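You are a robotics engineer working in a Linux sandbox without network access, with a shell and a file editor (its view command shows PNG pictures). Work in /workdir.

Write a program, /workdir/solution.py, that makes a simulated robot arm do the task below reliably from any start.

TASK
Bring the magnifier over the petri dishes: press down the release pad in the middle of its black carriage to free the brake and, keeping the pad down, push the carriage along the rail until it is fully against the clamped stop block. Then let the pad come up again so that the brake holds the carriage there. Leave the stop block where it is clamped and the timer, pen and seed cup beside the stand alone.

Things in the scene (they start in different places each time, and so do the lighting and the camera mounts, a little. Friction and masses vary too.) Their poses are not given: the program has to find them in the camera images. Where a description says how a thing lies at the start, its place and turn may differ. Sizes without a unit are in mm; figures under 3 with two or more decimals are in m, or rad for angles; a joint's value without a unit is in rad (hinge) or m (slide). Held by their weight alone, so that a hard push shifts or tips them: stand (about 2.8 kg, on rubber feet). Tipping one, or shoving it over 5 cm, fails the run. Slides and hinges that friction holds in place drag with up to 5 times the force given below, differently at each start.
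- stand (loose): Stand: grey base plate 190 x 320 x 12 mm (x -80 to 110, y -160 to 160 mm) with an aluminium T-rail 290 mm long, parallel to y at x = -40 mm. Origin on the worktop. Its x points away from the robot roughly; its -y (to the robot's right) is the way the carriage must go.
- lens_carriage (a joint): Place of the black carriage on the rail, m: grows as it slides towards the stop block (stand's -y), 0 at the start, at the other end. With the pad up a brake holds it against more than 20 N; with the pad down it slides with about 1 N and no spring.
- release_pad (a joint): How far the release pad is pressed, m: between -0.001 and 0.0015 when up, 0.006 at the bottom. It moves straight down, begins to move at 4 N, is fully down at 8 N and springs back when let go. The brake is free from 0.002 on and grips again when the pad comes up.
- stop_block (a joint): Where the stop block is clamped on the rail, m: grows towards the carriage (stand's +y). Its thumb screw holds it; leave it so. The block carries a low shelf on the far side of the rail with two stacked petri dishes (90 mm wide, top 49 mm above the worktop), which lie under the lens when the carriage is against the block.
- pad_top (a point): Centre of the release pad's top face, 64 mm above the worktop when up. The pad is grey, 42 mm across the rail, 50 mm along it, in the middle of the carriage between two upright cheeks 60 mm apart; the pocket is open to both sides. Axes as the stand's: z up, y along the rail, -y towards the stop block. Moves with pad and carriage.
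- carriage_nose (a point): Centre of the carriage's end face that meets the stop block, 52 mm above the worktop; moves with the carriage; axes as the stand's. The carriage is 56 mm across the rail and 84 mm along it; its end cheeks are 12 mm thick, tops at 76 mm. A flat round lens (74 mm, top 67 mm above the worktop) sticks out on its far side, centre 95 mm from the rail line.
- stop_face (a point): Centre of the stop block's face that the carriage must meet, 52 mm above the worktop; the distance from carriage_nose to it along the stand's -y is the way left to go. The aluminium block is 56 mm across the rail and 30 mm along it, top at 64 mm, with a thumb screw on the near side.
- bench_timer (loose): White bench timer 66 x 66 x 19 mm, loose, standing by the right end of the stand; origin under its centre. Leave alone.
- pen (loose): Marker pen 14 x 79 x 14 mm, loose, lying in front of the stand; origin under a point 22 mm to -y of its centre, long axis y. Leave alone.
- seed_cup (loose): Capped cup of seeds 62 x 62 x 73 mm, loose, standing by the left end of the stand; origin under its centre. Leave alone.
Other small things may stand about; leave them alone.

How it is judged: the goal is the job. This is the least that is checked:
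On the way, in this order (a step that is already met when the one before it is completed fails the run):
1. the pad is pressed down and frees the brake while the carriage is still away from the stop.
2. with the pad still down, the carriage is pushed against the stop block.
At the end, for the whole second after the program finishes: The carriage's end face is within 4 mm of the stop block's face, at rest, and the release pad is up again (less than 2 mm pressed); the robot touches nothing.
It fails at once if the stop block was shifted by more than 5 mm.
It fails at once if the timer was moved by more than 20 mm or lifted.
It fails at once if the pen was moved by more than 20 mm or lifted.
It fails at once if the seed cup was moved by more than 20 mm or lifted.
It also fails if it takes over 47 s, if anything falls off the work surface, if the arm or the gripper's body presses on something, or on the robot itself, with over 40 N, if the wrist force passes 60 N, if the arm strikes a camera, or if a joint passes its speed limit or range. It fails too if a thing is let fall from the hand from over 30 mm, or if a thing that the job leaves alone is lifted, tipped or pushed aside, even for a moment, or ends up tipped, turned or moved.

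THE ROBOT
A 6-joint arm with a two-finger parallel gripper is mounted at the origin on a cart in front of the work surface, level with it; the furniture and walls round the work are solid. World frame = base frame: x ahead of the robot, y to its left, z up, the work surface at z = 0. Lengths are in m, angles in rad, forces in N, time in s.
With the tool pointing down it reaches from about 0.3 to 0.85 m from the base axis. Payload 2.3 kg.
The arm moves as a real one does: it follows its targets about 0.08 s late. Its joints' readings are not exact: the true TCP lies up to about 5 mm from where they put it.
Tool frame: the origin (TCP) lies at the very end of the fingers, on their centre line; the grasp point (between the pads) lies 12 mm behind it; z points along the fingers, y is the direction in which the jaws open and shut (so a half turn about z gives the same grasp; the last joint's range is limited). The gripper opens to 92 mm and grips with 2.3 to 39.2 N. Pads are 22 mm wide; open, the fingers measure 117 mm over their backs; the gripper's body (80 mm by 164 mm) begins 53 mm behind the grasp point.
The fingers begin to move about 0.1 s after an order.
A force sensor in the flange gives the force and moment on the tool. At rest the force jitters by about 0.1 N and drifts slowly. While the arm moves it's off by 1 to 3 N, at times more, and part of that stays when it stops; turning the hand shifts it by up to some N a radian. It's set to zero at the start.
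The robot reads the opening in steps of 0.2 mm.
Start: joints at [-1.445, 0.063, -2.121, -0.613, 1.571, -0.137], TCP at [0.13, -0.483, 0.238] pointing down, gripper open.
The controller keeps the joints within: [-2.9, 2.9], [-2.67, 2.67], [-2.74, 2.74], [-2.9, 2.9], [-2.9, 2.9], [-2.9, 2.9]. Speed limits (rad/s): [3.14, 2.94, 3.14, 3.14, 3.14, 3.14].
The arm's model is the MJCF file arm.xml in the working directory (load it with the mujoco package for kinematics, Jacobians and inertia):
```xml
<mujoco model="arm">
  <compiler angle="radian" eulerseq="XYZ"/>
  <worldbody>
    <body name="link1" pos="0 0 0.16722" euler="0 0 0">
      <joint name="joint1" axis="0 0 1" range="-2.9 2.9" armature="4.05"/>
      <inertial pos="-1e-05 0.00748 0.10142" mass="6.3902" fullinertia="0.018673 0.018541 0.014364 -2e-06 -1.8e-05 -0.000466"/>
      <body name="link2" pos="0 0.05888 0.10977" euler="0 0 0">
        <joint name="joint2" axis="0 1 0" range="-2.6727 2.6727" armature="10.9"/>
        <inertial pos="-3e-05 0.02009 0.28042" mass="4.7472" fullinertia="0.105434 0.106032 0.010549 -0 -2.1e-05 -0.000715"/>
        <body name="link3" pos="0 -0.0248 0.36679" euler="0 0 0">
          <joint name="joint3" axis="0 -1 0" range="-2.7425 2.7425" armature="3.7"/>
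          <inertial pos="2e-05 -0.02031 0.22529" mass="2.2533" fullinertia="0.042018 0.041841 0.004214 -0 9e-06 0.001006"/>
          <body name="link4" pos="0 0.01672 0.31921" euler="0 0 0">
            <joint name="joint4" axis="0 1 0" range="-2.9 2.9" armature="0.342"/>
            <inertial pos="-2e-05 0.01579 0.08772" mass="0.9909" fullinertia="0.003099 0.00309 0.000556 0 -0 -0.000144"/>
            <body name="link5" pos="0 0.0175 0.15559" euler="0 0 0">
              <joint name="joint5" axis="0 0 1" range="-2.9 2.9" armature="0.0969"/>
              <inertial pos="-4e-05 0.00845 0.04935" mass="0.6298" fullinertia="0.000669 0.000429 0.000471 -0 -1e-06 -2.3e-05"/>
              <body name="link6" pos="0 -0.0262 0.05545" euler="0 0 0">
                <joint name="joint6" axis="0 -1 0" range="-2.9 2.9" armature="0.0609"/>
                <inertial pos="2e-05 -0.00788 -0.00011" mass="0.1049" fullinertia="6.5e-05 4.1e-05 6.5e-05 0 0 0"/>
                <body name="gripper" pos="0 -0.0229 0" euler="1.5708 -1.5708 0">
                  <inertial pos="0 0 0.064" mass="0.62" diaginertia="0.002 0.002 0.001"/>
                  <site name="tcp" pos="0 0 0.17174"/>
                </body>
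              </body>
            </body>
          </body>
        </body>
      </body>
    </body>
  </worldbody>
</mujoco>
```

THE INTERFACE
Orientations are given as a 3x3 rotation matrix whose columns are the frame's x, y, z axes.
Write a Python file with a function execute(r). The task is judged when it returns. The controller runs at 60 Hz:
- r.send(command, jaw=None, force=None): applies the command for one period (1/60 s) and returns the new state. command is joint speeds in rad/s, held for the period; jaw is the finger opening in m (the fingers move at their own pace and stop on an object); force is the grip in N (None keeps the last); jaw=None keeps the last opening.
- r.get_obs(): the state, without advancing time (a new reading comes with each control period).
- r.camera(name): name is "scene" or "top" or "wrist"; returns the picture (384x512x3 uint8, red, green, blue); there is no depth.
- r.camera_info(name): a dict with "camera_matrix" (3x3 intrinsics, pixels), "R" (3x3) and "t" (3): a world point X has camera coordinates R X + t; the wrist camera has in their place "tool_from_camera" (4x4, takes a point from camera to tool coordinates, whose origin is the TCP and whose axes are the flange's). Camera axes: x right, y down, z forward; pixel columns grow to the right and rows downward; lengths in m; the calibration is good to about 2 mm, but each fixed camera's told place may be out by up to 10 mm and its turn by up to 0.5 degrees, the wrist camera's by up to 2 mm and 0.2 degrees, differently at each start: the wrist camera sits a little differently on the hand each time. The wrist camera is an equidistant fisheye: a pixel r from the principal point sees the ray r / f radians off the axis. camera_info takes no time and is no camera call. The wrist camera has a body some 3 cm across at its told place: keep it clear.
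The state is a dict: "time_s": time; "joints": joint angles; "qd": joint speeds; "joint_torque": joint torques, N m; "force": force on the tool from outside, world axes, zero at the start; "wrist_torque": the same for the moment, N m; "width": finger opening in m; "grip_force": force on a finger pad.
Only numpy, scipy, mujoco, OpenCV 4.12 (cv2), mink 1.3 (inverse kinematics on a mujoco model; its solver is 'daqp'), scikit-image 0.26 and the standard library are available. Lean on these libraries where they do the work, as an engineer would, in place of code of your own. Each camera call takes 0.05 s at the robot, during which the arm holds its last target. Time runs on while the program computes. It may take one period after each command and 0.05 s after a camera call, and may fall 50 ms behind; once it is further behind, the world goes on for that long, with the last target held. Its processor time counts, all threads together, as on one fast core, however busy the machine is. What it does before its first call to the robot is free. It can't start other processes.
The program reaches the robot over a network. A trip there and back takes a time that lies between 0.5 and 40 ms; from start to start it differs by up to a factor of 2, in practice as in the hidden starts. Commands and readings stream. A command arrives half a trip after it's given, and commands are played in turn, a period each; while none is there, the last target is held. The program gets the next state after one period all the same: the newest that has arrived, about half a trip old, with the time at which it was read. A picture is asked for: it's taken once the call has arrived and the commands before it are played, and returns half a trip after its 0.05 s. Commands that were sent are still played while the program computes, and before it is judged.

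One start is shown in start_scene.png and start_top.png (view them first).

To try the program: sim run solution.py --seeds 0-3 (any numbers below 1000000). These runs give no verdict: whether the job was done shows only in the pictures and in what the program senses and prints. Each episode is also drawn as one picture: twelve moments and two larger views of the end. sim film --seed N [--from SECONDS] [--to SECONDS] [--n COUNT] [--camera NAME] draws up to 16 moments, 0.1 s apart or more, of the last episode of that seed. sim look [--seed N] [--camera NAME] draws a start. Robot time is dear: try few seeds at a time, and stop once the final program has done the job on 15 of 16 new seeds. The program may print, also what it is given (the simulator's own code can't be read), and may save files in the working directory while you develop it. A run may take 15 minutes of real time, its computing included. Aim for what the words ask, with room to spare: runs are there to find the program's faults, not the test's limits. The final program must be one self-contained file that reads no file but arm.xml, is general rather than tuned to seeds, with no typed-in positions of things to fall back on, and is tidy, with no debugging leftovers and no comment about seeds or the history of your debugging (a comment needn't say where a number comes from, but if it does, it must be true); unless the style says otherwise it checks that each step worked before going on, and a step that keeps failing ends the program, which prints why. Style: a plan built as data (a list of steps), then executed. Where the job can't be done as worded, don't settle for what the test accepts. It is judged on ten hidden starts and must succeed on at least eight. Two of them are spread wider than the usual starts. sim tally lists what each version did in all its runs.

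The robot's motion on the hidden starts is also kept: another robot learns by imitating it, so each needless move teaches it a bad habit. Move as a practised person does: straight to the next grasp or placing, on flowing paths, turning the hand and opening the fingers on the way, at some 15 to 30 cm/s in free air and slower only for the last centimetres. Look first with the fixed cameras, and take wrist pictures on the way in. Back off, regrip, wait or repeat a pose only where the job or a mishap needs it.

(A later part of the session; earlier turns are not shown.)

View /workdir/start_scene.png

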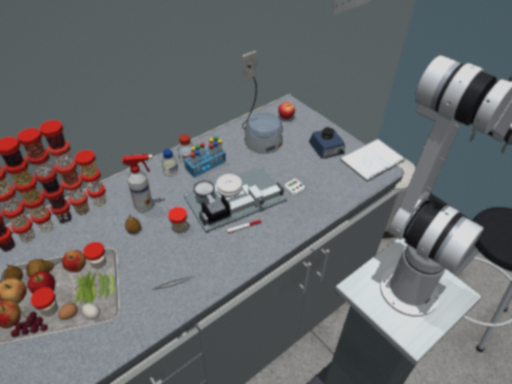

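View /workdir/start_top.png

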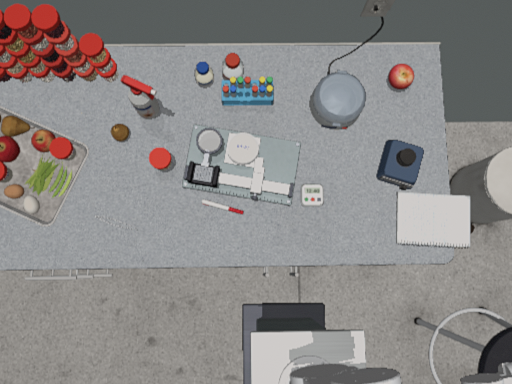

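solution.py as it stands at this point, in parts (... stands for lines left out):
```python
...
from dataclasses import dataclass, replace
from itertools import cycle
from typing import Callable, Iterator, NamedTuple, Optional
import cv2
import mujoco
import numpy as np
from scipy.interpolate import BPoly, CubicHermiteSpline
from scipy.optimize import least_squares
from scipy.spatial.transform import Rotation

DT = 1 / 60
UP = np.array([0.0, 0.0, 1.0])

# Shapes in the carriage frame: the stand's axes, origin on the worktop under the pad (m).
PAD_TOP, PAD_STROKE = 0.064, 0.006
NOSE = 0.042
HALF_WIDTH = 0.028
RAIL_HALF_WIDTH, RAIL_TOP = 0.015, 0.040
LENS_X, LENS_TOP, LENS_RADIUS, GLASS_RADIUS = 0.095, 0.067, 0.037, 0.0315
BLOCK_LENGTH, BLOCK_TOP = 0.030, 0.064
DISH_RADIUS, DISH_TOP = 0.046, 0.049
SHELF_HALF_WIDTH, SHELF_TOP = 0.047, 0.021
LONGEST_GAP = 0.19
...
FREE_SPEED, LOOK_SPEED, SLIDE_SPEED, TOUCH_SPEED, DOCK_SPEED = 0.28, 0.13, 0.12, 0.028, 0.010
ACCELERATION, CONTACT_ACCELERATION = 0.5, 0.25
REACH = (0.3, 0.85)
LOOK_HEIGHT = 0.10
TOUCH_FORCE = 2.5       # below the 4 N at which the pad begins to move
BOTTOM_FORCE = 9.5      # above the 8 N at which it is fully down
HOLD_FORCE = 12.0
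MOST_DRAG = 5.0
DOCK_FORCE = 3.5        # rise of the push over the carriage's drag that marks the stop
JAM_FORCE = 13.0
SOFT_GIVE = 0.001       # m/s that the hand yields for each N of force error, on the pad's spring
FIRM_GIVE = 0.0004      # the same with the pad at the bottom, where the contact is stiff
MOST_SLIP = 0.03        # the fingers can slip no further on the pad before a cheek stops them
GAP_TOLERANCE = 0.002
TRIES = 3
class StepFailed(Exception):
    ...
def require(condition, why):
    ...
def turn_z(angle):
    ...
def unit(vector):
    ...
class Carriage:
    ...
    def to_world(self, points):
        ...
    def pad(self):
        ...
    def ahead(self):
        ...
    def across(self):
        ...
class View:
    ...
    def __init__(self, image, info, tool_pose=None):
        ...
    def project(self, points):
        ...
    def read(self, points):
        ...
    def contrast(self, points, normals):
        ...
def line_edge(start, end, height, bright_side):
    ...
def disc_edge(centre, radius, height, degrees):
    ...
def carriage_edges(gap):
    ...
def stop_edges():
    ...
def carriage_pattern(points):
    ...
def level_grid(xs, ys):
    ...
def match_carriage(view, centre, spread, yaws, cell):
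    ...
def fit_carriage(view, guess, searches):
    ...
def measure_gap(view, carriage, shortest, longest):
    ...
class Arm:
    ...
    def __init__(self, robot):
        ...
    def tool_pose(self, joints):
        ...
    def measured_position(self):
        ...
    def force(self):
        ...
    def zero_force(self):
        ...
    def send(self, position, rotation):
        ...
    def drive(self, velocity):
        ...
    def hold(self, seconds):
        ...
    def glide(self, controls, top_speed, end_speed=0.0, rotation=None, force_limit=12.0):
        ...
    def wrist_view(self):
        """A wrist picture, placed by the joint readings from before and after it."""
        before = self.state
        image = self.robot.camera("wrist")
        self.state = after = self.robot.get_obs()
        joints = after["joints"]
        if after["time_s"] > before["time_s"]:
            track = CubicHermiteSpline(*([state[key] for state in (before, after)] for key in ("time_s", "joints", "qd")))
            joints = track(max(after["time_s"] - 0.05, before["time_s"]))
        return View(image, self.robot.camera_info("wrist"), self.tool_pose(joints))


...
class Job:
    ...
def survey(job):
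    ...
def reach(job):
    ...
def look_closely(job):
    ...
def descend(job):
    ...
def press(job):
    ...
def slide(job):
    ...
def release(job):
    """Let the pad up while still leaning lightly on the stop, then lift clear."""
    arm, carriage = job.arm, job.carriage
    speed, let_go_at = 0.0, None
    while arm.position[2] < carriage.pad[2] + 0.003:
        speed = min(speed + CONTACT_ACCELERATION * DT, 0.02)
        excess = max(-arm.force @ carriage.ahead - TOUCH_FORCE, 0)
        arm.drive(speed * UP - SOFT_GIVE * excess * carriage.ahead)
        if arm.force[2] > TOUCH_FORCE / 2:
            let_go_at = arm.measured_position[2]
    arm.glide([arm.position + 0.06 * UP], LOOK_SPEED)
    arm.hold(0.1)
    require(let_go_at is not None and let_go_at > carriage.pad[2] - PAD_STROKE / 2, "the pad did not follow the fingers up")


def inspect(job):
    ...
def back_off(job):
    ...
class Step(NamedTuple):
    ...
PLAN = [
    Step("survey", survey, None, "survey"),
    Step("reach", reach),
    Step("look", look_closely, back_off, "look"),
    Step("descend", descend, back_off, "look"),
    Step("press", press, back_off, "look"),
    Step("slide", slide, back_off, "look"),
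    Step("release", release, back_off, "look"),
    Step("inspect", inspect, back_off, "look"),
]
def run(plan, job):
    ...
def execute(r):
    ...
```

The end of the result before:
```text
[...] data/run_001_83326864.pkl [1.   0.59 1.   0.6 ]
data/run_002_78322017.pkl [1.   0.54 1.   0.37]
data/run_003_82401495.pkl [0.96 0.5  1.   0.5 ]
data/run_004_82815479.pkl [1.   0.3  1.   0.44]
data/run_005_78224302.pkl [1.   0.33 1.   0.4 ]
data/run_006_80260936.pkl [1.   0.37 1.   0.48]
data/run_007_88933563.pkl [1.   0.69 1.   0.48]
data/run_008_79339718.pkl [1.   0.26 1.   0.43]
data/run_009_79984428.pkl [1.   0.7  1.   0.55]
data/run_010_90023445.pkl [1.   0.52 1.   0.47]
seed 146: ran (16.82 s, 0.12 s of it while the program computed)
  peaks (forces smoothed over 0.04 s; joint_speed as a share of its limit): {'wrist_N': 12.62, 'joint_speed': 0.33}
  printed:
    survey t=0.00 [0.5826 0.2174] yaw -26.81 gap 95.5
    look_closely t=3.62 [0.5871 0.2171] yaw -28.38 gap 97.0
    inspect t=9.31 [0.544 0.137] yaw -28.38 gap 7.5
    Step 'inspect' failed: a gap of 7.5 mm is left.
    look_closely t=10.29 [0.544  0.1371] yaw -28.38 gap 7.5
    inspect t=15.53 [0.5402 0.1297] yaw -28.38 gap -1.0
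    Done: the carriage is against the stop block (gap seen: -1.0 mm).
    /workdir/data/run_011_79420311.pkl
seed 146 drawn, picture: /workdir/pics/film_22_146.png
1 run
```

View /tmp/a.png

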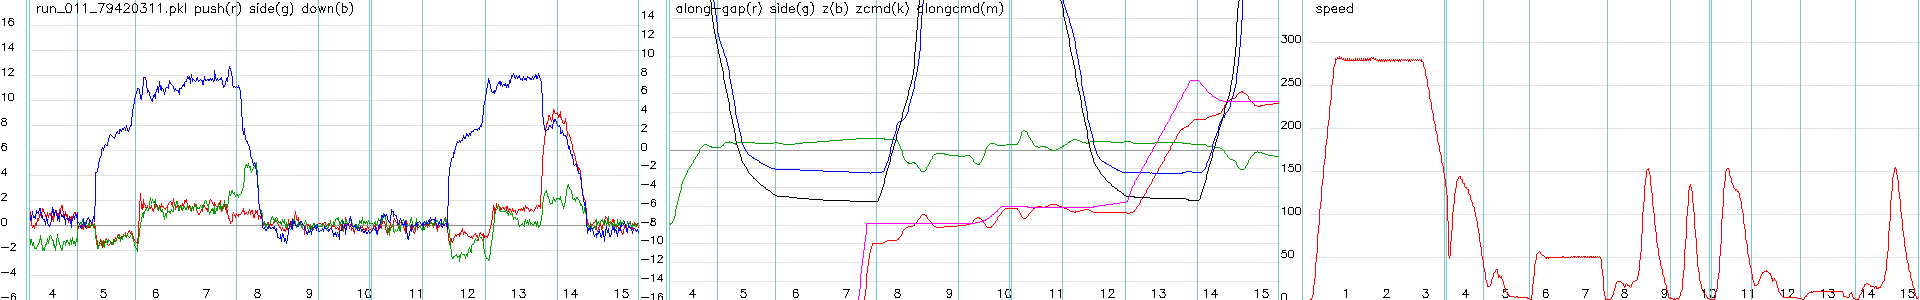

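```bash
cd /workdir; python - <<'E'
s=open('solution.py').read()
a='''    require(let_go_at is not None and let_go_at > carriage.pad[2] - PAD_STROKE / 2, "the pad did not follow the fingers up")'''
assert a in s
s=s.replace(a,'''    require(let_go_at is not None and let_go_at > carriage.pad[2] - PAD_STROKE / 2,
            "the pad did not follow the fingers up")''')
a='''            track = CubicHermiteSpline(*([state[key] for state in (before, after)] for key in ("time_s", "joints", "qd")))
            joints = track(max(after["time_s"] - 0.05, before["time_s"]))'''
assert a in s
s=s.replace(a,'''            times, angles, speeds = ([before[key], after[key]] for key in ("time_s", "joints", "qd"))
            joints = CubicHermiteSpline(times, angles, speeds)(max(times[1] - EXPOSURE, times[0]))''').replace("DT = 1 / 60\n","DT = 1 / 60\nEXPOSURE = 0.05\n").replace("EXPOSURE","CAMERA_TIME")
open('solution.py','w').write(s)
E
cat solution.py; sim run solution.py --seeds 2000-2007
```

```text
"""Slide the magnifier carriage against its stop block.

The top camera finds the stand and a wrist picture on the way in refines it. The shut
fingers press the release pad, take the carriage along the rail until the stop is felt,
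and lift off. A last wrist picture checks that the gap is closed.
"""
from dataclasses import dataclass, replace
from itertools import cycle
from typing import Callable, Iterator, NamedTuple, Optional

import cv2
import mujoco
import numpy as np
from scipy.interpolate import BPoly, CubicHermiteSpline
from scipy.optimize import least_squares
from scipy.spatial.transform import Rotation

DT = 1 / 60
CAMERA_TIME = 0.05
UP = np.array([0.0, 0.0, 1.0])

# Shapes in the carriage frame: the stand's axes, origin on the worktop under the pad (m).
PAD_TOP, PAD_STROKE = 0.064, 0.006
NOSE = 0.042
HALF_WIDTH = 0.028
RAIL_HALF_WIDTH, RAIL_TOP = 0.015, 0.040
LENS_X, LENS_TOP, LENS_RADIUS, GLASS_RADIUS = 0.095, 0.067, 0.037, 0.0315
BLOCK_LENGTH, BLOCK_TOP = 0.030, 0.064
DISH_RADIUS, DISH_TOP = 0.046, 0.049
SHELF_HALF_WIDTH, SHELF_TOP = 0.047, 0.021
LONGEST_GAP = 0.19

# Motion (m, s) and forces (N).
FREE_SPEED, LOOK_SPEED, SLIDE_SPEED, TOUCH_SPEED, DOCK_SPEED = 0.28, 0.13, 0.12, 0.028, 0.010
ACCELERATION, CONTACT_ACCELERATION = 0.5, 0.25
REACH = (0.3, 0.85)
LOOK_HEIGHT = 0.10
TOUCH_FORCE = 2.5       # below the 4 N at which the pad begins to move
BOTTOM_FORCE = 9.5      # above the 8 N at which it is fully down
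HOLD_FORCE = 12.0
MOST_DRAG = 5.0
DOCK_FORCE = 3.5        # rise of the push over the carriage's drag that marks the stop
JAM_FORCE = 13.0
SOFT_GIVE = 0.001       # m/s that the hand yields for each N of force error, on the pad's spring
FIRM_GIVE = 0.0004      # the same with the pad at the bottom, where the contact is stiff
MOST_SLIP = 0.03        # the fingers can slip no further on the pad before a cheek stops them
GAP_TOLERANCE = 0.002
TRIES = 3


class StepFailed(Exception):
    """A step's check did not pass."""


def require(condition, why):
    if not condition:
        raise StepFailed(why)


def turn_z(angle):
    return Rotation.from_euler("z", angle).as_matrix()


def unit(vector):
    return vector / np.linalg.norm(vector)


# ---------------------------------------------------------------- seeing

@dataclass(frozen=True)
class Carriage:
    """Pose of the carriage frame, the way left to the stop block, and how far out that may be."""
    origin: np.ndarray
    yaw: float
    gap: float = 0.0
    gap_doubt: float = 0.01

    def to_world(self, points):
        return points @ turn_z(self.yaw).T + self.origin

    @property
    def pad(self):
        return self.origin + PAD_TOP * UP

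    @property
    def ahead(self):
        return -turn_z(self.yaw)[:, 1]

    @property
    def across(self):
        return turn_z(self.yaw)[:, 0]


class View:
    """A picture that is read at world points. Log brightness makes contrast independent of the light."""

    def __init__(self, image, info, tool_pose=None):
        grey = cv2.cvtColor(image, cv2.COLOR_RGB2GRAY).astype(np.float32)
        self.brightness = np.log(cv2.GaussianBlur(grey, (0, 0), 0.6) + 25)
        self.intrinsics = np.asarray(info["camera_matrix"])
        self.fisheye = tool_pose is not None
        if self.fisheye:
            position, rotation = tool_pose
            mount = np.asarray(info["tool_from_camera"])
            self.rotation = (rotation @ mount[:3, :3]).T
            self.centre = position + rotation @ mount[:3, 3]
        else:
            self.rotation = np.asarray(info["R"])
            self.centre = -self.rotation.T @ np.asarray(info["t"])

    def project(self, points):
        rays = (points - self.centre) @ self.rotation.T
        plane = rays[..., :2] / rays[..., 2:]
        if self.fisheye:
            radius = np.linalg.norm(plane, axis=-1, keepdims=True) + 1e-12
            plane = plane * np.arctan(radius) / radius
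        return plane * np.diag(self.intrinsics)[:2] + self.intrinsics[:2, 2]

    def read(self, points):
        """Brightness at a 2-D array of world points."""
        pixels = self.project(points).astype(np.float32)
        return cv2.remap(self.brightness, pixels, None, cv2.INTER_LINEAR, borderMode=cv2.BORDER_REPLICATE)

    def contrast(self, points, normals):
        """Edge strength, -1 to 1: positive where it is brighter on the side the normal points to."""
        pixel_size = self.centre[2] / self.intrinsics[0, 0]
        step = normals * pixel_size
        return np.tanh((self.read(points + step) - self.read(points - step)) / 0.4)


def line_edge(start, end, height, bright_side):
    """Rows of (point, normal towards the bright side) along a straight edge."""
    count = max(3, round(np.linalg.norm(np.subtract(end, start)) / 0.003))
    return np.column_stack([np.linspace(start, end, count), np.tile([height, *bright_side, 0.0], (count, 1))])


def disc_edge(centre, radius, height, degrees):
    """The same along the rim of a bright disc."""
    outward = np.column_stack([np.cos(np.radians(degrees)), np.sin(np.radians(degrees)), np.zeros(len(degrees))])
    return np.hstack([[*centre, height] + radius * outward, -outward])


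def carriage_edges(gap):
    """The lens glass, the sides of the black front cheek and the free length of the rail."""
    edges = [disc_edge((LENS_X, 0), GLASS_RADIUS, LENS_TOP - 0.001, np.arange(-160, 161, 5))]
    for side in (-1, 1):
        x = side * HALF_WIDTH
        edges.append(line_edge((x, -0.039), (x, -0.031), 0.072, (side, 0)))
        if gap > 0.04:
            x = side * RAIL_HALF_WIDTH
            edges.append(line_edge((x, -NOSE - 0.008), (x, -NOSE - gap + 0.008), RAIL_TOP, (-side, 0)))
    return np.vstack(edges)


def stop_edges():
    """The stop block, its shelf and the dishes, as they lie when the gap is closed."""
    edges = [disc_edge((LENS_X, 0), DISH_RADIUS, DISH_TOP, np.arange(-100, -59, 6))]
    for side in (-1, 1):
        for y, bright in ((-NOSE, -1), (-NOSE - BLOCK_LENGTH, 1)):
            edges.append(line_edge((side * 0.017, y), (side * 0.026, y), BLOCK_TOP, (0, bright)))
        inner, outer = LENS_X + side * 0.024, LENS_X + side * 0.043
        edges.append(line_edge((inner, SHELF_HALF_WIDTH), (outer, SHELF_HALF_WIDTH), SHELF_TOP, (0, -1)))
    return np.vstack(edges)


def carriage_pattern(points):
    """Rough brightness of carriage, lens and rail seen from above, relative to the base plate."""
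    x, y = np.abs(points[..., 0]), points[..., 1]
    from_lens = np.hypot(points[..., 0] - LENS_X, y)
    return np.select(
        [from_lens < GLASS_RADIUS, from_lens < LENS_RADIUS, (x < 0.021) & (np.abs(y) < 0.025),
         (x < HALF_WIDTH) & (np.abs(y) < NOSE), (x < RAIL_HALF_WIDTH) & (y < 0)],
        [0.3, -0.5, 0.0, -1.0, 0.4]).astype(np.float32)


def level_grid(xs, ys):
    return np.stack(np.meshgrid(xs, ys, [PAD_TOP], indexing="ij"), axis=-1)[:, :, 0]


def match_carriage(view, centre, spread, yaws, cell):
    """For each yaw, the carriage pattern's best match near `centre` and in reach: (score, carriage), best first."""
    xs, ys = np.arange(-0.048, 0.144, cell), np.arange(-0.12, 0.056, cell)
    pattern = cv2.GaussianBlur(carriage_pattern(level_grid(xs, ys)), (0, 0), 0.6)
    margin = round(spread / cell)
    field = level_grid(xs[0] + cell * np.arange(-margin, len(xs) + margin),
                       ys[0] + cell * np.arange(-margin, len(ys) + margin))
    steps = cell * np.arange(-margin, margin + 1)
    shifts = level_grid(steps, steps) * [1, 1, 0]
    matches = []
    for yaw in yaws:
        frame = Carriage(centre, yaw)
        scores = cv2.matchTemplate(view.read(frame.to_world(field)), pattern, cv2.TM_CCOEFF_NORMED)
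        origins = frame.to_world(shifts)
        radius = np.hypot(origins[..., 0], origins[..., 1])
        in_reach = (radius > REACH[0]) & (radius < REACH[1])
        _, score, _, (column, row) = cv2.minMaxLoc(scores, in_reach.astype(np.uint8))
        matches.append((score, Carriage(origins[row, column], yaw)))
    return sorted(matches, key=lambda match: -match[0])


def fit_carriage(view, guess, searches):
    """Pull the edge model onto the picture's edges: (share of edges found, carriage)."""
    edges = carriage_edges(guess.gap)
    on_lens, on_rail = edges[:, 0] > 2 * HALF_WIDTH, edges[:, 2] == RAIL_TOP
    carriage = guess
    for search in searches:
        points, normals = carriage.to_world(edges[:, :3]), edges[:, 3:] @ turn_z(carriage.yaw).T
        offsets = np.linspace(-search, search, 25)
        strength = view.contrast(points[:, None] + offsets[:, None] * normals[:, None], normals[:, None])
        peak = strength.max(axis=1, keepdims=True)
        weights = np.maximum(strength - 0.7 * peak, 0) + 1e-9
        error = weights @ offsets / weights.sum(axis=1)
        found = peak[:, 0] > 0.15
        # Unknowns: shift in x and y, turn (on a 0.1 m lever, and only if the rail shows), and the
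        # lens's reach, left free so that an error of scale does not bend the rail's direction.
        swing = np.sum(np.cross(UP, points - carriage.origin) * normals, axis=1) / 0.1
        effect = np.column_stack([normals[:, :2], swing * on_rail.any(), on_lens * edges[:, 3]])
        effect, error = np.vstack([effect[found], 0.2 * np.eye(4)]), np.r_[error[found], np.zeros(4)]
        fit = least_squares(lambda change: effect @ change - error, np.zeros(4), jac=lambda _: effect,
                            loss="soft_l1", f_scale=0.0005, x_scale=0.001, max_nfev=12)
        carriage = replace(carriage, origin=carriage.origin + [*fit.x[:2], 0], yaw=carriage.yaw + fit.x[2] / 0.1)
        edges[on_lens, 0] += fit.x[3]
    return np.sum(np.abs(fit.fun[:-4]) < 0.002) / len(edges), carriage


def measure_gap(view, carriage, shortest, longest):
    """Slide the stop's edge model along the rail to its best fit: (score, gap)."""
    edges = stop_edges()
    gaps = np.arange(shortest, longest, 0.0005)
    points = carriage.to_world(edges[:, :3]) + gaps[:, None, None] * carriage.ahead
    scores = view.contrast(points, edges[:, 3:] @ turn_z(carriage.yaw).T).mean(axis=1)
    return scores.max(), gaps[scores.argmax()]


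# ---------------------------------------------------------------- moving

class Arm:
    """Streams tool poses to the robot. `position`, `rotation` and `velocity` are the commanded ones."""

    def __init__(self, robot):
        self.robot = robot
        self.model = mujoco.MjModel.from_xml_path("arm.xml")
        self.data = mujoco.MjData(self.model)
        self.state = robot.get_obs()
        self.joints = np.array(self.state["joints"], dtype=float)
        self.position, self.rotation = self.tool_pose(self.joints)
        self.velocity = np.zeros(3)
        self.forces = [np.array(self.state["force"])]
        self.force_zero = np.zeros(3)

    def tool_pose(self, joints):
        self.data.qpos[:] = joints
        mujoco.mj_kinematics(self.model, self.data)
        site = self.data.site("tcp")
        return site.xpos.copy(), site.xmat.reshape(3, 3).copy()

    @property
    def measured_position(self):
        return self.tool_pose(self.state["joints"])[0]

    @property
    def force(self):
        return np.mean(self.forces[-3:], axis=0) - self.force_zero

    def zero_force(self):
        self.force_zero = np.mean(self.forces[-8:], axis=0)

    def send(self, position, rotation):
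        """One control period towards a nearby pose, the fingers shut."""
        joints, jacobian = self.joints.copy(), np.zeros((6, 6))
        for _ in range(2):
            at, turned = self.tool_pose(joints)
            mujoco.mj_comPos(self.model, self.data)
            mujoco.mj_jacSite(self.model, self.data, jacobian[:3], jacobian[3:], self.model.site("tcp").id)
            error = np.r_[position - at, Rotation.from_matrix(rotation @ turned.T).as_rotvec()]
            joints += np.linalg.solve(jacobian, error)
        speeds = (joints - self.joints) / DT
        require(np.abs(speeds).max() < 2.5 and np.all(np.abs(joints) < self.model.jnt_range[:, 1] - 0.02),
                "the pose is out of the arm's reach")
        self.state = self.robot.send(speeds, jaw=0.0, force=25.0)
        self.forces.append(np.array(self.state["force"]))
        self.velocity = (position - self.position) / DT
        self.joints, self.position, self.rotation = joints, position, rotation

    def drive(self, velocity):
        self.send(self.position + velocity * DT, self.rotation)

    def hold(self, seconds):
        for _ in range(round(seconds / DT)):
            self.drive(np.zeros(3))

    def glide(self, controls, top_speed, end_speed=0.0, rotation=None, force_limit=12.0):
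        """Follow a Bezier curve from the present pose and speed, turning the hand on the way."""
        curve = BPoly(np.array([self.position, *controls])[:, None], [0, 1])
        knots = np.linspace(0, 1, 200)
        lengths = np.r_[0, np.cumsum(np.linalg.norm(np.diff(curve(knots), axis=0), axis=1))]
        start = self.rotation
        turn = np.zeros(3) if rotation is None else Rotation.from_matrix(rotation @ start.T).as_rotvec()
        speed, done = np.linalg.norm(self.velocity), 0.0
        while done < lengths[-1]:
            left = max(lengths[-1] - done - speed * DT, 0)
            braking = np.sqrt(end_speed ** 2 + ACCELERATION * left)
            speed = max(min(speed + ACCELERATION * DT, top_speed, braking), ACCELERATION * DT)
            done += speed * DT
            share = min(done / lengths[-1], 1)
            self.send(curve(np.interp(done, lengths, knots)),
                      Rotation.from_rotvec(turn * share ** 2 * (3 - 2 * share)).as_matrix() @ start)
            require(np.linalg.norm(self.force) < force_limit, "the hand met something on its way")
        self.velocity = unit(controls[-1] - curve(0.99)) * end_speed

    def wrist_view(self):
        """A wrist picture, placed by the joint readings from before and after it."""
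        before = self.state
        image = self.robot.camera("wrist")
        self.state = after = self.robot.get_obs()
        joints = after["joints"]
        if after["time_s"] > before["time_s"]:
            times, angles, speeds = ([before[key], after[key]] for key in ("time_s", "joints", "qd"))
            joints = CubicHermiteSpline(times, angles, speeds)(max(times[1] - CAMERA_TIME, times[0]))
        return View(image, self.robot.camera_info("wrist"), self.tool_pose(joints))


# ---------------------------------------------------------------- steps

@dataclass
class Job:
    arm: Arm
    fixed_cameras: Iterator[str]
    carriage: Optional[Carriage] = None


def survey(job):
    """Find the carriage and the stop block with a fixed camera."""
    robot, camera = job.arm.robot, next(job.fixed_cameras)
    view = View(robot.camera(camera), robot.camera_info(camera))
    axis = view.rotation[2]
    middle = view.centre - axis * view.centre[2] / axis[2]
    matches = match_carriage(view, middle, 0.4, np.radians(np.arange(-84, 85, 6)), 0.005)
    fits = [fit_carriage(view, replace(match, gap=0.07), (0.008, 0.005)) for _, match in matches[:6]]
    _, carriage = max(fits, key=lambda fit: fit[0])
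    _, gap = measure_gap(view, carriage, 0.01, LONGEST_GAP)
    found, carriage = fit_carriage(view, replace(carriage, gap=gap), (0.006, 0.005))
    require(found > 0.65, f"no carriage in the {camera} picture")
    score, gap = measure_gap(view, carriage, 0.01, LONGEST_GAP)
    require(score > 0.12, f"the stop block is not clear in the {camera} picture")
    job.carriage = replace(carriage, gap=gap)


def reach(job):
    """Swing over to the carriage, arriving above it already on the way down."""
    arm, pad = job.arm, job.carriage.pad
    way = unit((pad - arm.position) * [1, 1, 0])
    look = pad + LOOK_HEIGHT * UP - 0.025 * way
    middle = (arm.position + look) / 2
    middle[:2] *= max(1, 0.48 / np.linalg.norm(middle[:2]))     # keeps the path clear of the arm's base
    middle[2] = arm.position[2]
    # The hand points down with its camera towards the stop block, as far as the last joint allows.
    yaw = max(job.carriage.yaw, np.arctan2(pad[1], pad[0]) - 1.25)
    hand = turn_z(yaw) @ np.array([[0, -1, 0], [-1, 0, 0], [0, 0, -1]])
    arm.glide([middle, look - 0.09 * way + 0.08 * UP, look], FREE_SPEED, LOOK_SPEED, hand)


def look_closely(job):
    """Refine the carriage's pose and the gap with a wrist picture."""
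    view, known = job.arm.wrist_view(), job.carriage
    _, carriage = match_carriage(view, known.origin, 0.04, [known.yaw], 0.002)[0]
    found, carriage = fit_carriage(view, replace(carriage, gap=min(known.gap, 0.12)), (0.005, 0.003, 0.002))
    require(found > 0.6, "no carriage in the wrist picture")
    score, gap = measure_gap(view, carriage, max(known.gap - known.gap_doubt, -0.005), known.gap + known.gap_doubt)
    require(score > 0.12, "the stop block is not clear in the wrist picture")
    job.carriage = replace(carriage, gap=gap)


def descend(job):
    """Bring the fingertips down between the cheeks, to just above the pad."""
    arm = job.arm
    above = job.carriage.pad + 0.011 * UP
    arm.glide([arm.position + 0.2 * arm.velocity, above + 0.05 * UP, above + 0.03 * UP, above],
              LOOK_SPEED, TOUCH_SPEED)


def press(job):
    """Press the pad to the bottom, and check by its stroke that it is the pad."""
    arm, carriage = job.arm, job.carriage
    arm.zero_force()
    touched_at = None
    while arm.force[2] < BOTTOM_FORCE:
        if touched_at is None and arm.force[2] > TOUCH_FORCE:
            touched_at = arm.measured_position[2]
        speed = np.clip(0.004 * (BOTTOM_FORCE - 1 - arm.force[2]), 0.004, TOUCH_SPEED)
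        arm.drive(-speed * UP + SOFT_GIVE * arm.force * [1, 1, 0])
        require(arm.position[2] > carriage.pad[2] - 0.022, "no pad under the fingers")
    bottom = arm.measured_position[2]
    require(touched_at is not None and touched_at - bottom > PAD_STROKE / 2, "what the fingers met did not give way")
    # The touch tells the stand's height in the arm's own coordinates.
    job.carriage = replace(carriage, origin=np.r_[carriage.origin[:2], bottom + PAD_STROKE - PAD_TOP])


def slide(job):
    """Take the carriage along the rail, the pad held down, until the stop block is felt."""
    arm, start = job.arm, job.carriage
    ahead, across = start.ahead, start.across
    began_at, speed, drags = arm.position, 0.0, []
    while True:
        left = start.gap - (arm.position - began_at) @ ahead
        gap = max(left, 0.0)
        job.carriage = replace(start, origin=start.origin + (start.gap - gap) * ahead, gap=gap, gap_doubt=MOST_SLIP)
        push = -arm.force @ ahead
        if left > 0.008:
            drags.append(push)
        elif push > DOCK_FORCE + (np.median(drags[-30:]) if len(drags) >= 30 else MOST_DRAG):
            break
        require(push < JAM_FORCE, "the carriage jammed short of the stop block")
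        require(left > -MOST_SLIP, "the stop block was not felt where it was seen")
        require(arm.measured_position[2] < start.pad[2] - PAD_STROKE / 2, "the pad did not stay down")
        braking = np.sqrt(DOCK_SPEED ** 2 + 2 * CONTACT_ACCELERATION * max(left - 0.006, 0))
        speed = min(speed + CONTACT_ACCELERATION * DT, SLIDE_SPEED, braking)
        arm.drive(speed * ahead + FIRM_GIVE * ((arm.force[2] - HOLD_FORCE) * UP + (arm.force @ across) * across))
    arm.hold(0.15)


def release(job):
    """Let the pad up while still leaning lightly on the stop, then lift clear."""
    arm, carriage = job.arm, job.carriage
    speed, let_go_at = 0.0, None
    while arm.position[2] < carriage.pad[2] + 0.003:
        speed = min(speed + CONTACT_ACCELERATION * DT, 0.02)
        excess = max(-arm.force @ carriage.ahead - TOUCH_FORCE, 0)
        arm.drive(speed * UP - SOFT_GIVE * excess * carriage.ahead)
        if arm.force[2] > TOUCH_FORCE / 2:
            let_go_at = arm.measured_position[2]
    arm.glide([arm.position + 0.06 * UP], LOOK_SPEED)
    arm.hold(0.1)
    require(let_go_at is not None and let_go_at > carriage.pad[2] - PAD_STROKE / 2,
            "the pad did not follow the fingers up")


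def inspect(job):
    """Check in a wrist picture that the carriage stayed against the block."""
    look_closely(job)
    require(job.carriage.gap < GAP_TOLERANCE, f"a gap of {job.carriage.gap * 1000:.1f} mm is left")


def back_off(job):
    """After a failed step: rise to where the wrist camera sees the carriage."""
    arm = job.arm
    arm.hold(0.1)
    look = job.carriage.pad + LOOK_HEIGHT * UP
    if np.linalg.norm(look - arm.position) > 0.005:
        arm.glide([np.r_[arm.position[:2], look[2]], look], LOOK_SPEED, force_limit=35.0)
    arm.hold(0.15)


# ---------------------------------------------------------------- plan

class Step(NamedTuple):
    name: str
    action: Callable
    recovery: Optional[Callable] = None     # what to do if the step fails ...
    resume_at: Optional[str] = None         # ... and where to go on; None ends the program


PLAN = [
    Step("survey", survey, None, "survey"),
    Step("reach", reach),
    Step("look", look_closely, back_off, "look"),
    Step("descend", descend, back_off, "look"),
    Step("press", press, back_off, "look"),
    Step("slide", slide, back_off, "look"),
    Step("release", release, back_off, "look"),
    Step("inspect", inspect, back_off, "look"),
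]


def run(plan, job):
    """Carry out the steps in turn; raises StepFailed once recovering is of no more use."""
    names = [step.name for step in plan]
    index, failures = 0, 0
    while index < len(plan):
        step = plan[index]
        try:
            step.action(job)
            index += 1
        except StepFailed as why:
            failures += 1
            print(f"Step '{step.name}' failed: {why}.")
            if step.recovery:
                step.recovery(job)
            require(step.resume_at and failures < TRIES, f"step '{step.name}' cannot be completed: {why}")
            index = names.index(step.resume_at)


def execute(r):
    job = Job(Arm(r), cycle(["top", "scene"]))
    try:
        run(PLAN, job)
    except StepFailed as why:
        print(f"Giving up: {why}.")
    else:
        print(f"Done: the carriage is against the stop block (gap seen: {job.carriage.gap * 1000:.1f} mm).")
seed 2000: ran (10.59 s, 0.13 s of it while the program computed)
  peaks (forces smoothed over 0.04 s; joint_speed as a share of its limit): {'wrist_N': 16.11, 'joint_speed': 0.23}
  printed:
    Done: the carriage is against the stop block (gap seen: -0.5 mm).
seed 2001: ran (10.64 s, 0.15 s of it while the program computed)
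  peaks (forces smoothed over 0.04 s; joint_speed as a share of its limit): {'wrist_N': 20.15, 'joint_speed': 0.23}
  printed:
    Done: the carriage is against the stop block (gap seen: -0.5 mm).
seed 2002: ran (11.18 s, 0.14 s of it while the program computed)
  peaks (forces smoothed over 0.04 s; joint_speed as a share of its limit): {'wrist_N': 13.18, 'joint_speed': 0.29}
  printed:
    Done: the carriage is against the stop block (gap seen: -0.5 mm).
seed 2003: ran (10.76 s, 0.12 s of it while the program computed)
  peaks (forces smoothed over 0.04 s; joint_speed as a share of its limit): {'wrist_N': 14.16, 'joint_speed': 0.26}
  printed:
    Done: the carriage is against the stop block (gap seen: -1.0 mm).
seed 2004: ran (10.47 s, 0.1 s of it while the program computed)
  peaks (forces smoothed over 0.04 s; joint_speed as a share of its limit): {'wrist_N': 18.35, 'joint_speed': 0.23}
  printed:
    Done: the carriage is against the stop block (gap seen: -0.5 mm).
seed 2005: ran (11.27 s, 0.13 s of it while the program computed)
  peaks (forces smoothed over 0.04 s; joint_speed as a share of its limit): {'wrist_N': 16.1, 'joint_speed': 0.23}
  printed:
    Done: the carriage is against the stop block (gap seen: -0.5 mm).
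seed 2006: ran (11.41 s, 0.13 s of it while the program computed)
  peaks (forces smoothed over 0.04 s; joint_speed as a share of its limit): {'wrist_N': 13.03, 'joint_speed': 0.3}
  printed:
    Done: the carriage is against the stop block (gap seen: -1.0 mm).
seed 2007: ran (11.18 s, 0.12 s of it while the program computed)
  peaks (forces smoothed over 0.04 s; joint_speed as a share of its limit): {'wrist_N': 18.21, 'joint_speed': 0.23}
  printed:
    Done: the carriage is against the stop block (gap seen: -1.0 mm).
seed 2000 drawn, picture: /workdir/pics/film_30_2000.png
seed 2001 drawn, picture: /workdir/pics/film_30_2001.png
seed 2002 drawn, picture: /workdir/pics/film_30_2002.png
seed 2003 drawn, picture: /workdir/pics/film_30_2003.png
seed 2004 drawn, picture: /workdir/pics/film_30_2004.png
seed 2005 drawn, picture: /workdir/pics/film_30_2005.png
seed 2006 drawn, picture: /workdir/pics/film_30_2006.png
seed 2007 drawn, picture: /workdir/pics/film_30_2007.png
8 run
```

```bash
cd /workdir; sim run solution.py --seeds 2008-2015 | grep -v drawn; sim tally; python -c "
import cv2,glob,numpy as np
F=sorted(glob.glob('pics/film_*_20[01][0-9].png'),key=lambda f:f[-8:]);print(len(F))
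L=[cv2.imread(f) for f in F]
W=[cv2.resize(i[760:1000,160:420],None,fx=1.9,fy=1.9,interpolation=cv2.INTER_CUBIC) for i in L]
T=[cv2.resize(i[780:1010,760:1060],None,fx=1.6,fy=1.6,interpolation=cv2.INTER_CUBIC) for i in L]
for n,X in(('a',W),('b',T)):cv2.imwrite(f'/tmp/{n}.png',np.vstack([np.hstack(X[i:i+4]) for i in range(0,16,4)]))"
```

View /tmp/a.png

View /tmp/b.png

```text
seed 2008: ran (10.82 s, 0.12 s of it while the program computed)
  peaks (forces smoothed over 0.04 s; joint_speed as a share of its limit): {'wrist_N': 13.45, 'joint_speed': 0.29}
  printed:
    Done: the carriage is against the stop block (gap seen: -0.5 mm).
seed 2009: ran (11.03 s, 0.16 s of it while the program computed)
  peaks (forces smoothed over 0.04 s; joint_speed as a share of its limit): {'wrist_N': 14.32, 'joint_speed': 0.28}
  printed:
    Done: the carriage is against the stop block (gap seen: -0.5 mm).
seed 2010: ran (10.67 s, 0.17 s of it while the program computed)
  peaks (forces smoothed over 0.04 s; joint_speed as a share of its limit): {'wrist_N': 15.28, 'joint_speed': 0.24}
  printed:
    Done: the carriage is against the stop block (gap seen: -0.5 mm).
seed 2011: ran (10.6 s, 0.14 s of it while the program computed)
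  peaks (forces smoothed over 0.04 s; joint_speed as a share of its limit): {'wrist_N': 12.52, 'joint_speed': 0.31}
  printed:
    Done: the carriage is against the stop block (gap seen: -0.5 mm).
seed 2012: ran (10.56 s, 0.12 s of it while the program computed)
  peaks (forces smoothed over 0.04 s; joint_speed as a share of its limit): {'wrist_N': 13.42, 'joint_speed': 0.27}
  printed:
    Done: the carriage is against the stop block (gap seen: -0.0 mm).
seed 2013: ran (10.22 s, 0.13 s of it while the program computed)
  peaks (forces smoothed over 0.04 s; joint_speed as a share of its limit): {'wrist_N': 15.27, 'joint_speed': 0.26}
  printed:
    Done: the carriage is against the stop block (gap seen: -1.0 mm).
seed 2014: ran (10.87 s, 0.12 s of it while the program computed)
  peaks (forces smoothed over 0.04 s; joint_speed as a share of its limit): {'wrist_N': 14.46, 'joint_speed': 0.23}
  printed:
    Done: the carriage is against the stop block (gap seen: -1.0 mm).
seed 2015: ran (11.07 s, 0.16 s of it while the program computed)
  peaks (forces smoothed over 0.04 s; joint_speed as a share of its limit): {'wrist_N': 17.55, 'joint_speed': 0.22}
  printed:
    Done: the carriage is against the stop block (gap seen: -0.0 mm).
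8 run
version 1, dev/cap.py: 4 runs, on seeds 0-3; peak wrist force 0 N, highest fall 0 mm, largest shift of a thing to be left alone 0 mm
version 2, dev/hov.py: 6 runs, on seeds 6-11; peak wrist force 1 N, highest fall 0 mm, largest shift of a thing to be left alone 0 mm
version 3, dev/logged.py: 2 runs, on seeds 0-1; peak wrist force 20 N, highest fall 0 mm, largest shift of a thing to be left alone 0 mm
version 4, dev/logged.py: 4 runs, on seeds 2-5; peak wrist force 17 N, highest fall 0 mm, largest shift of a thing to be left alone 0 mm
version 5, dev/logged.py: 5 runs, on seeds 111,115,125,141,151; peak wrist force 19 N, highest fall 0 mm, largest shift of a thing to be left alone 0 mm
version 6, dev/fault.py: 1 runs, on seeds 146; peak wrist force 13 N, highest fall 0 mm, largest shift of a thing to be left alone 0 mm
version 7, solution.py as it stands: 16 runs, on seeds 2000-2015; peak wrist force 20 N, highest fall 0 mm, largest shift of a thing to be left alone 0 mm
16
```

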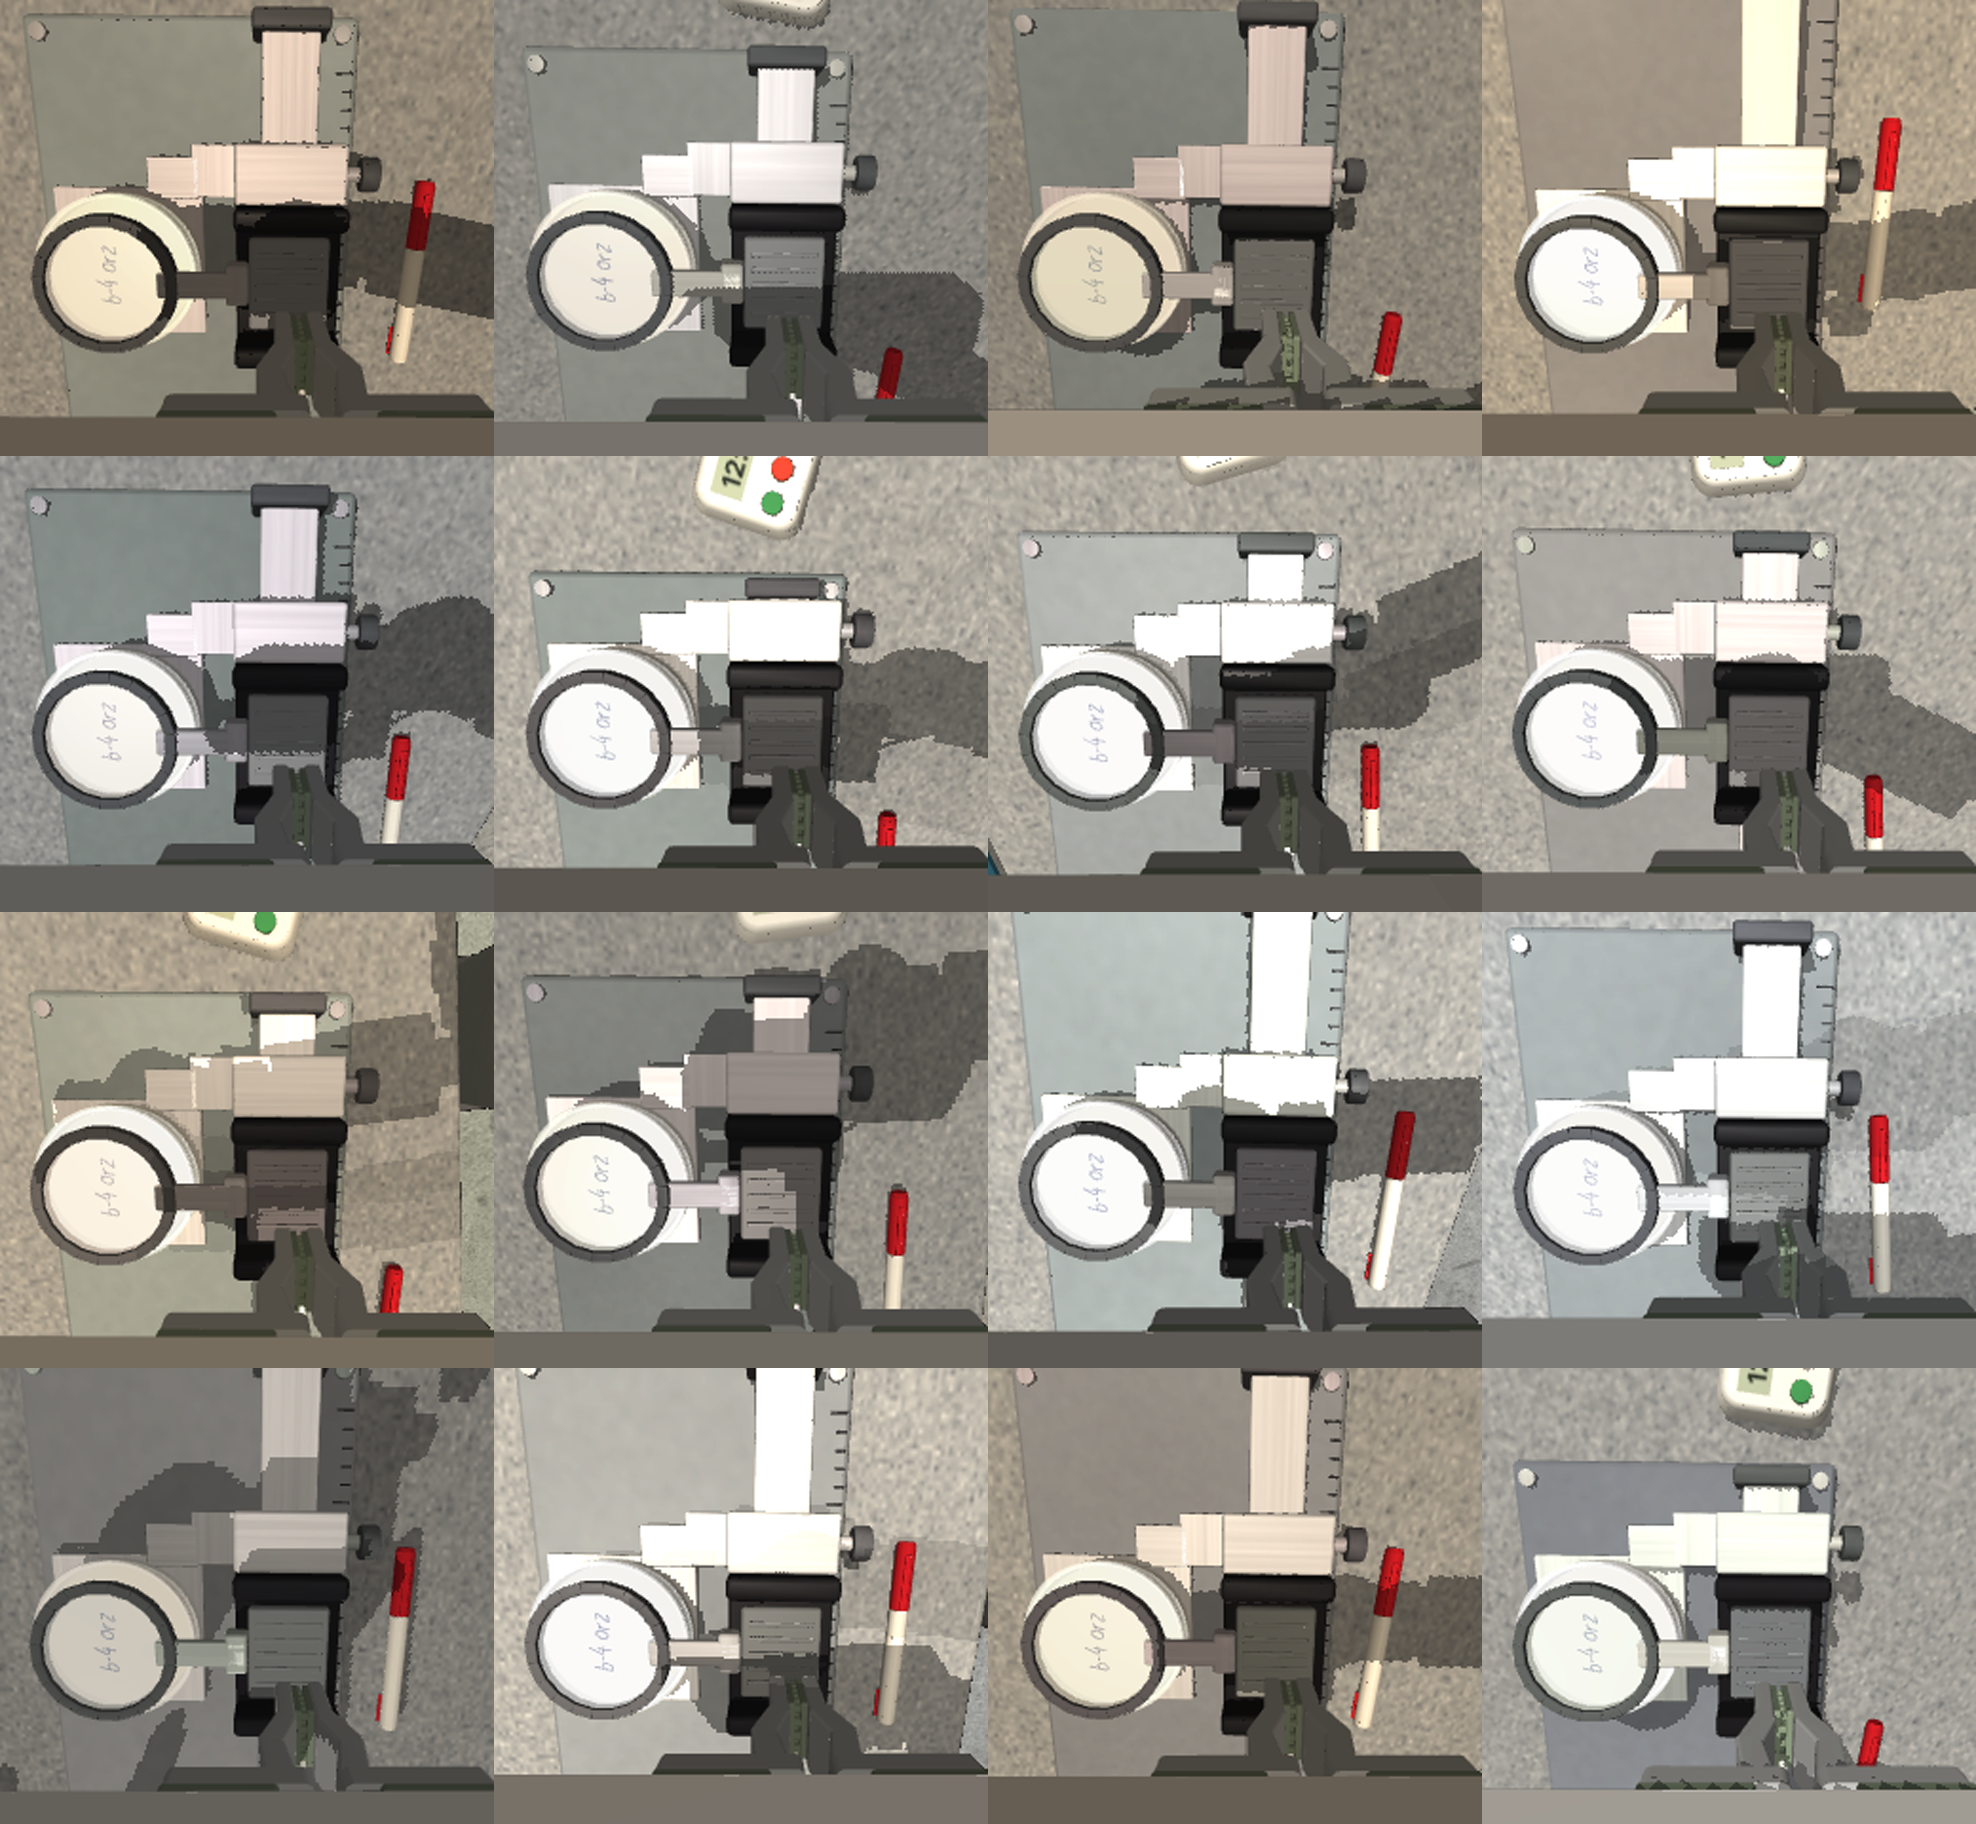

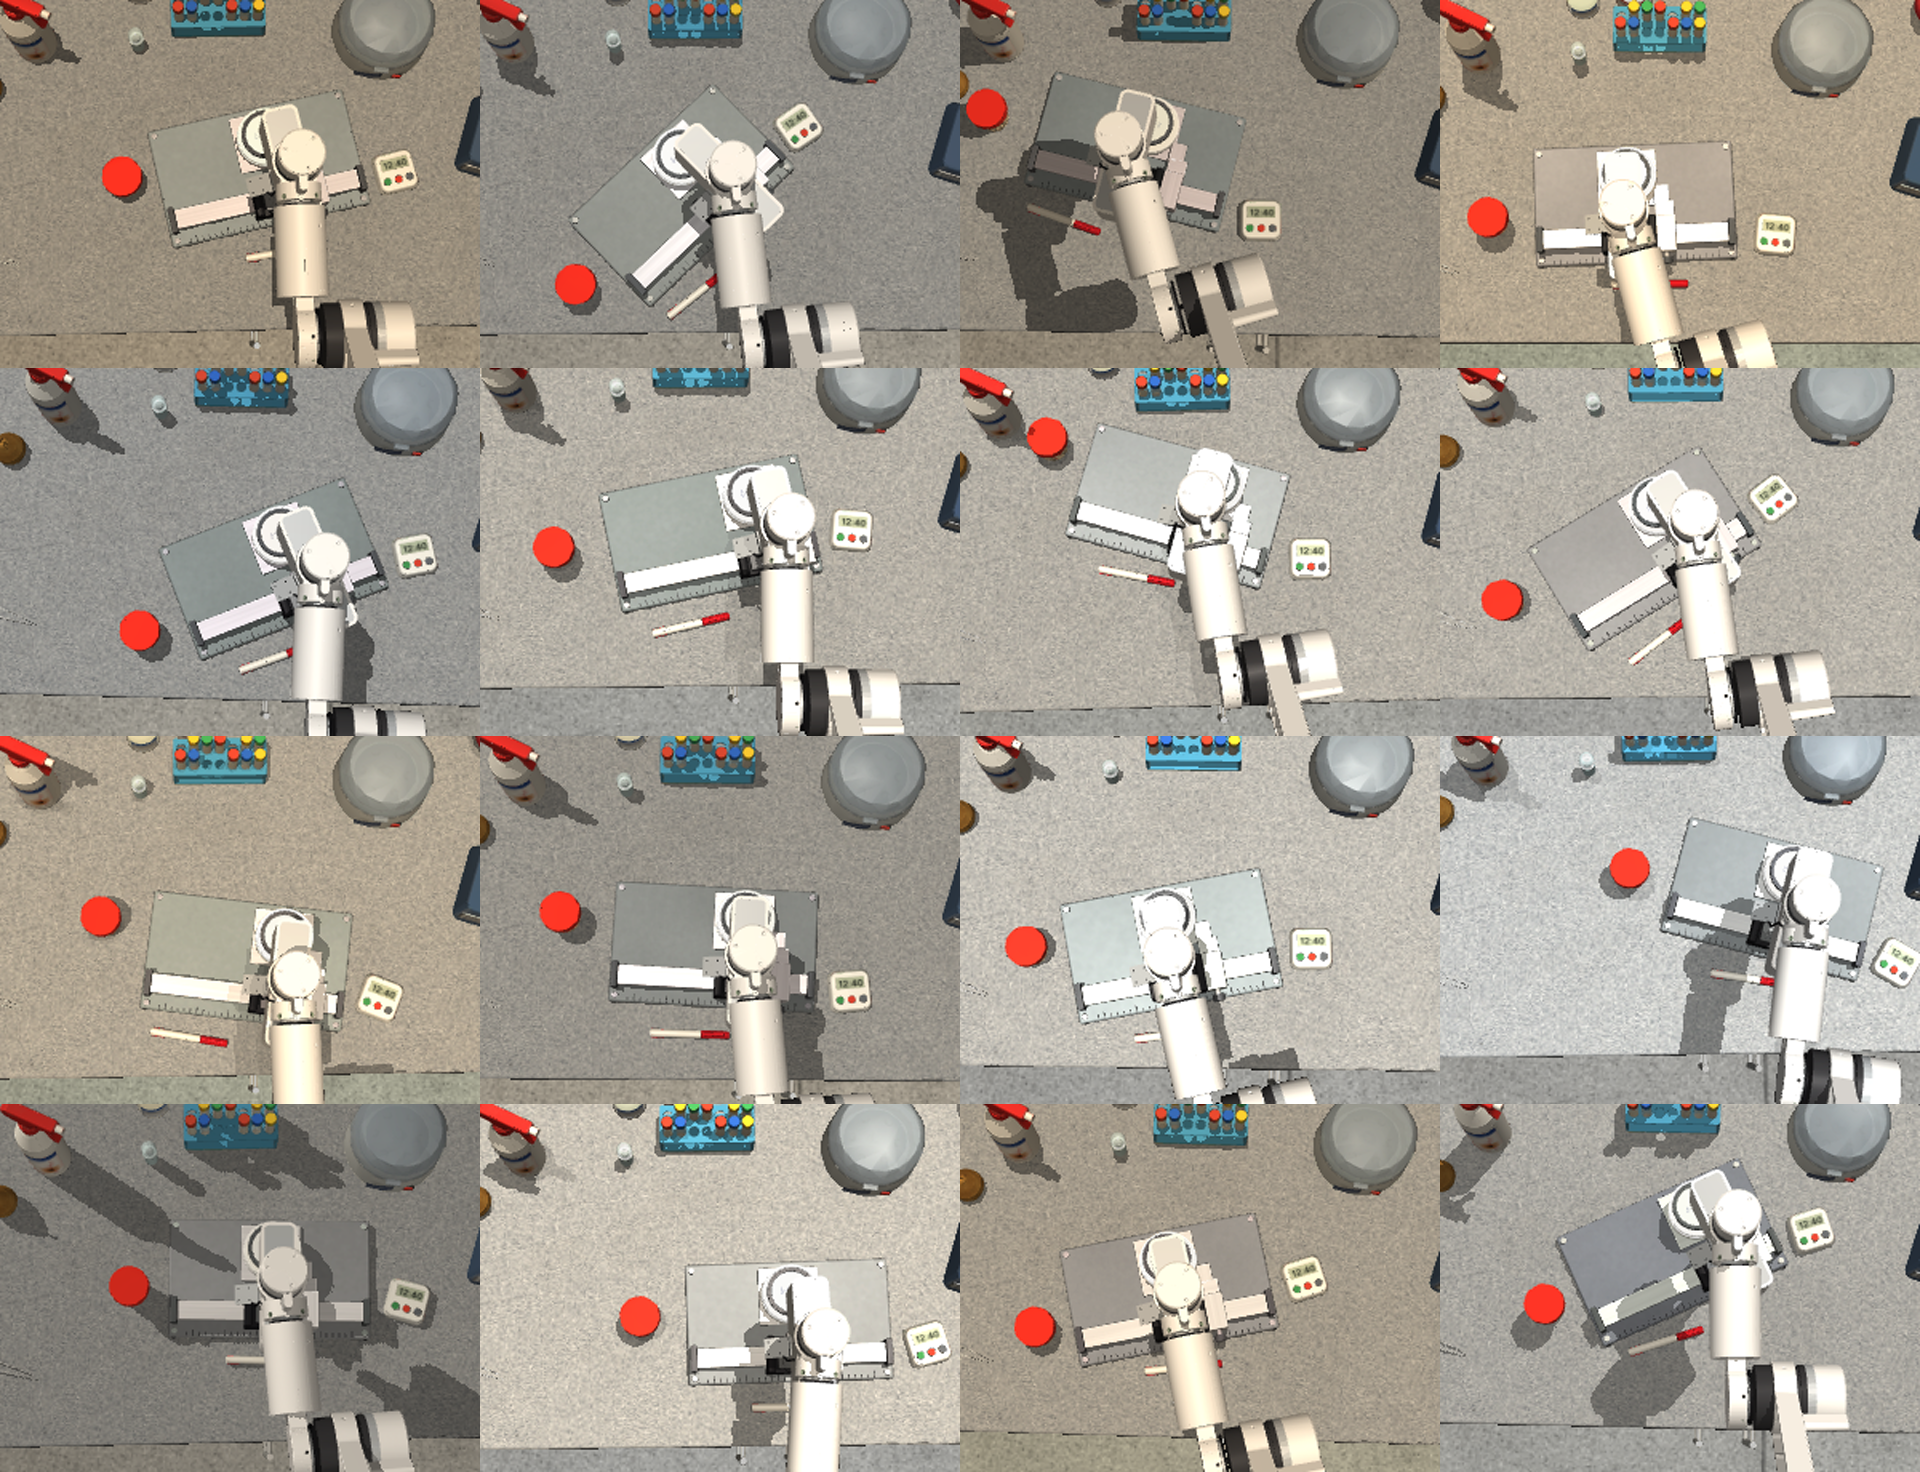

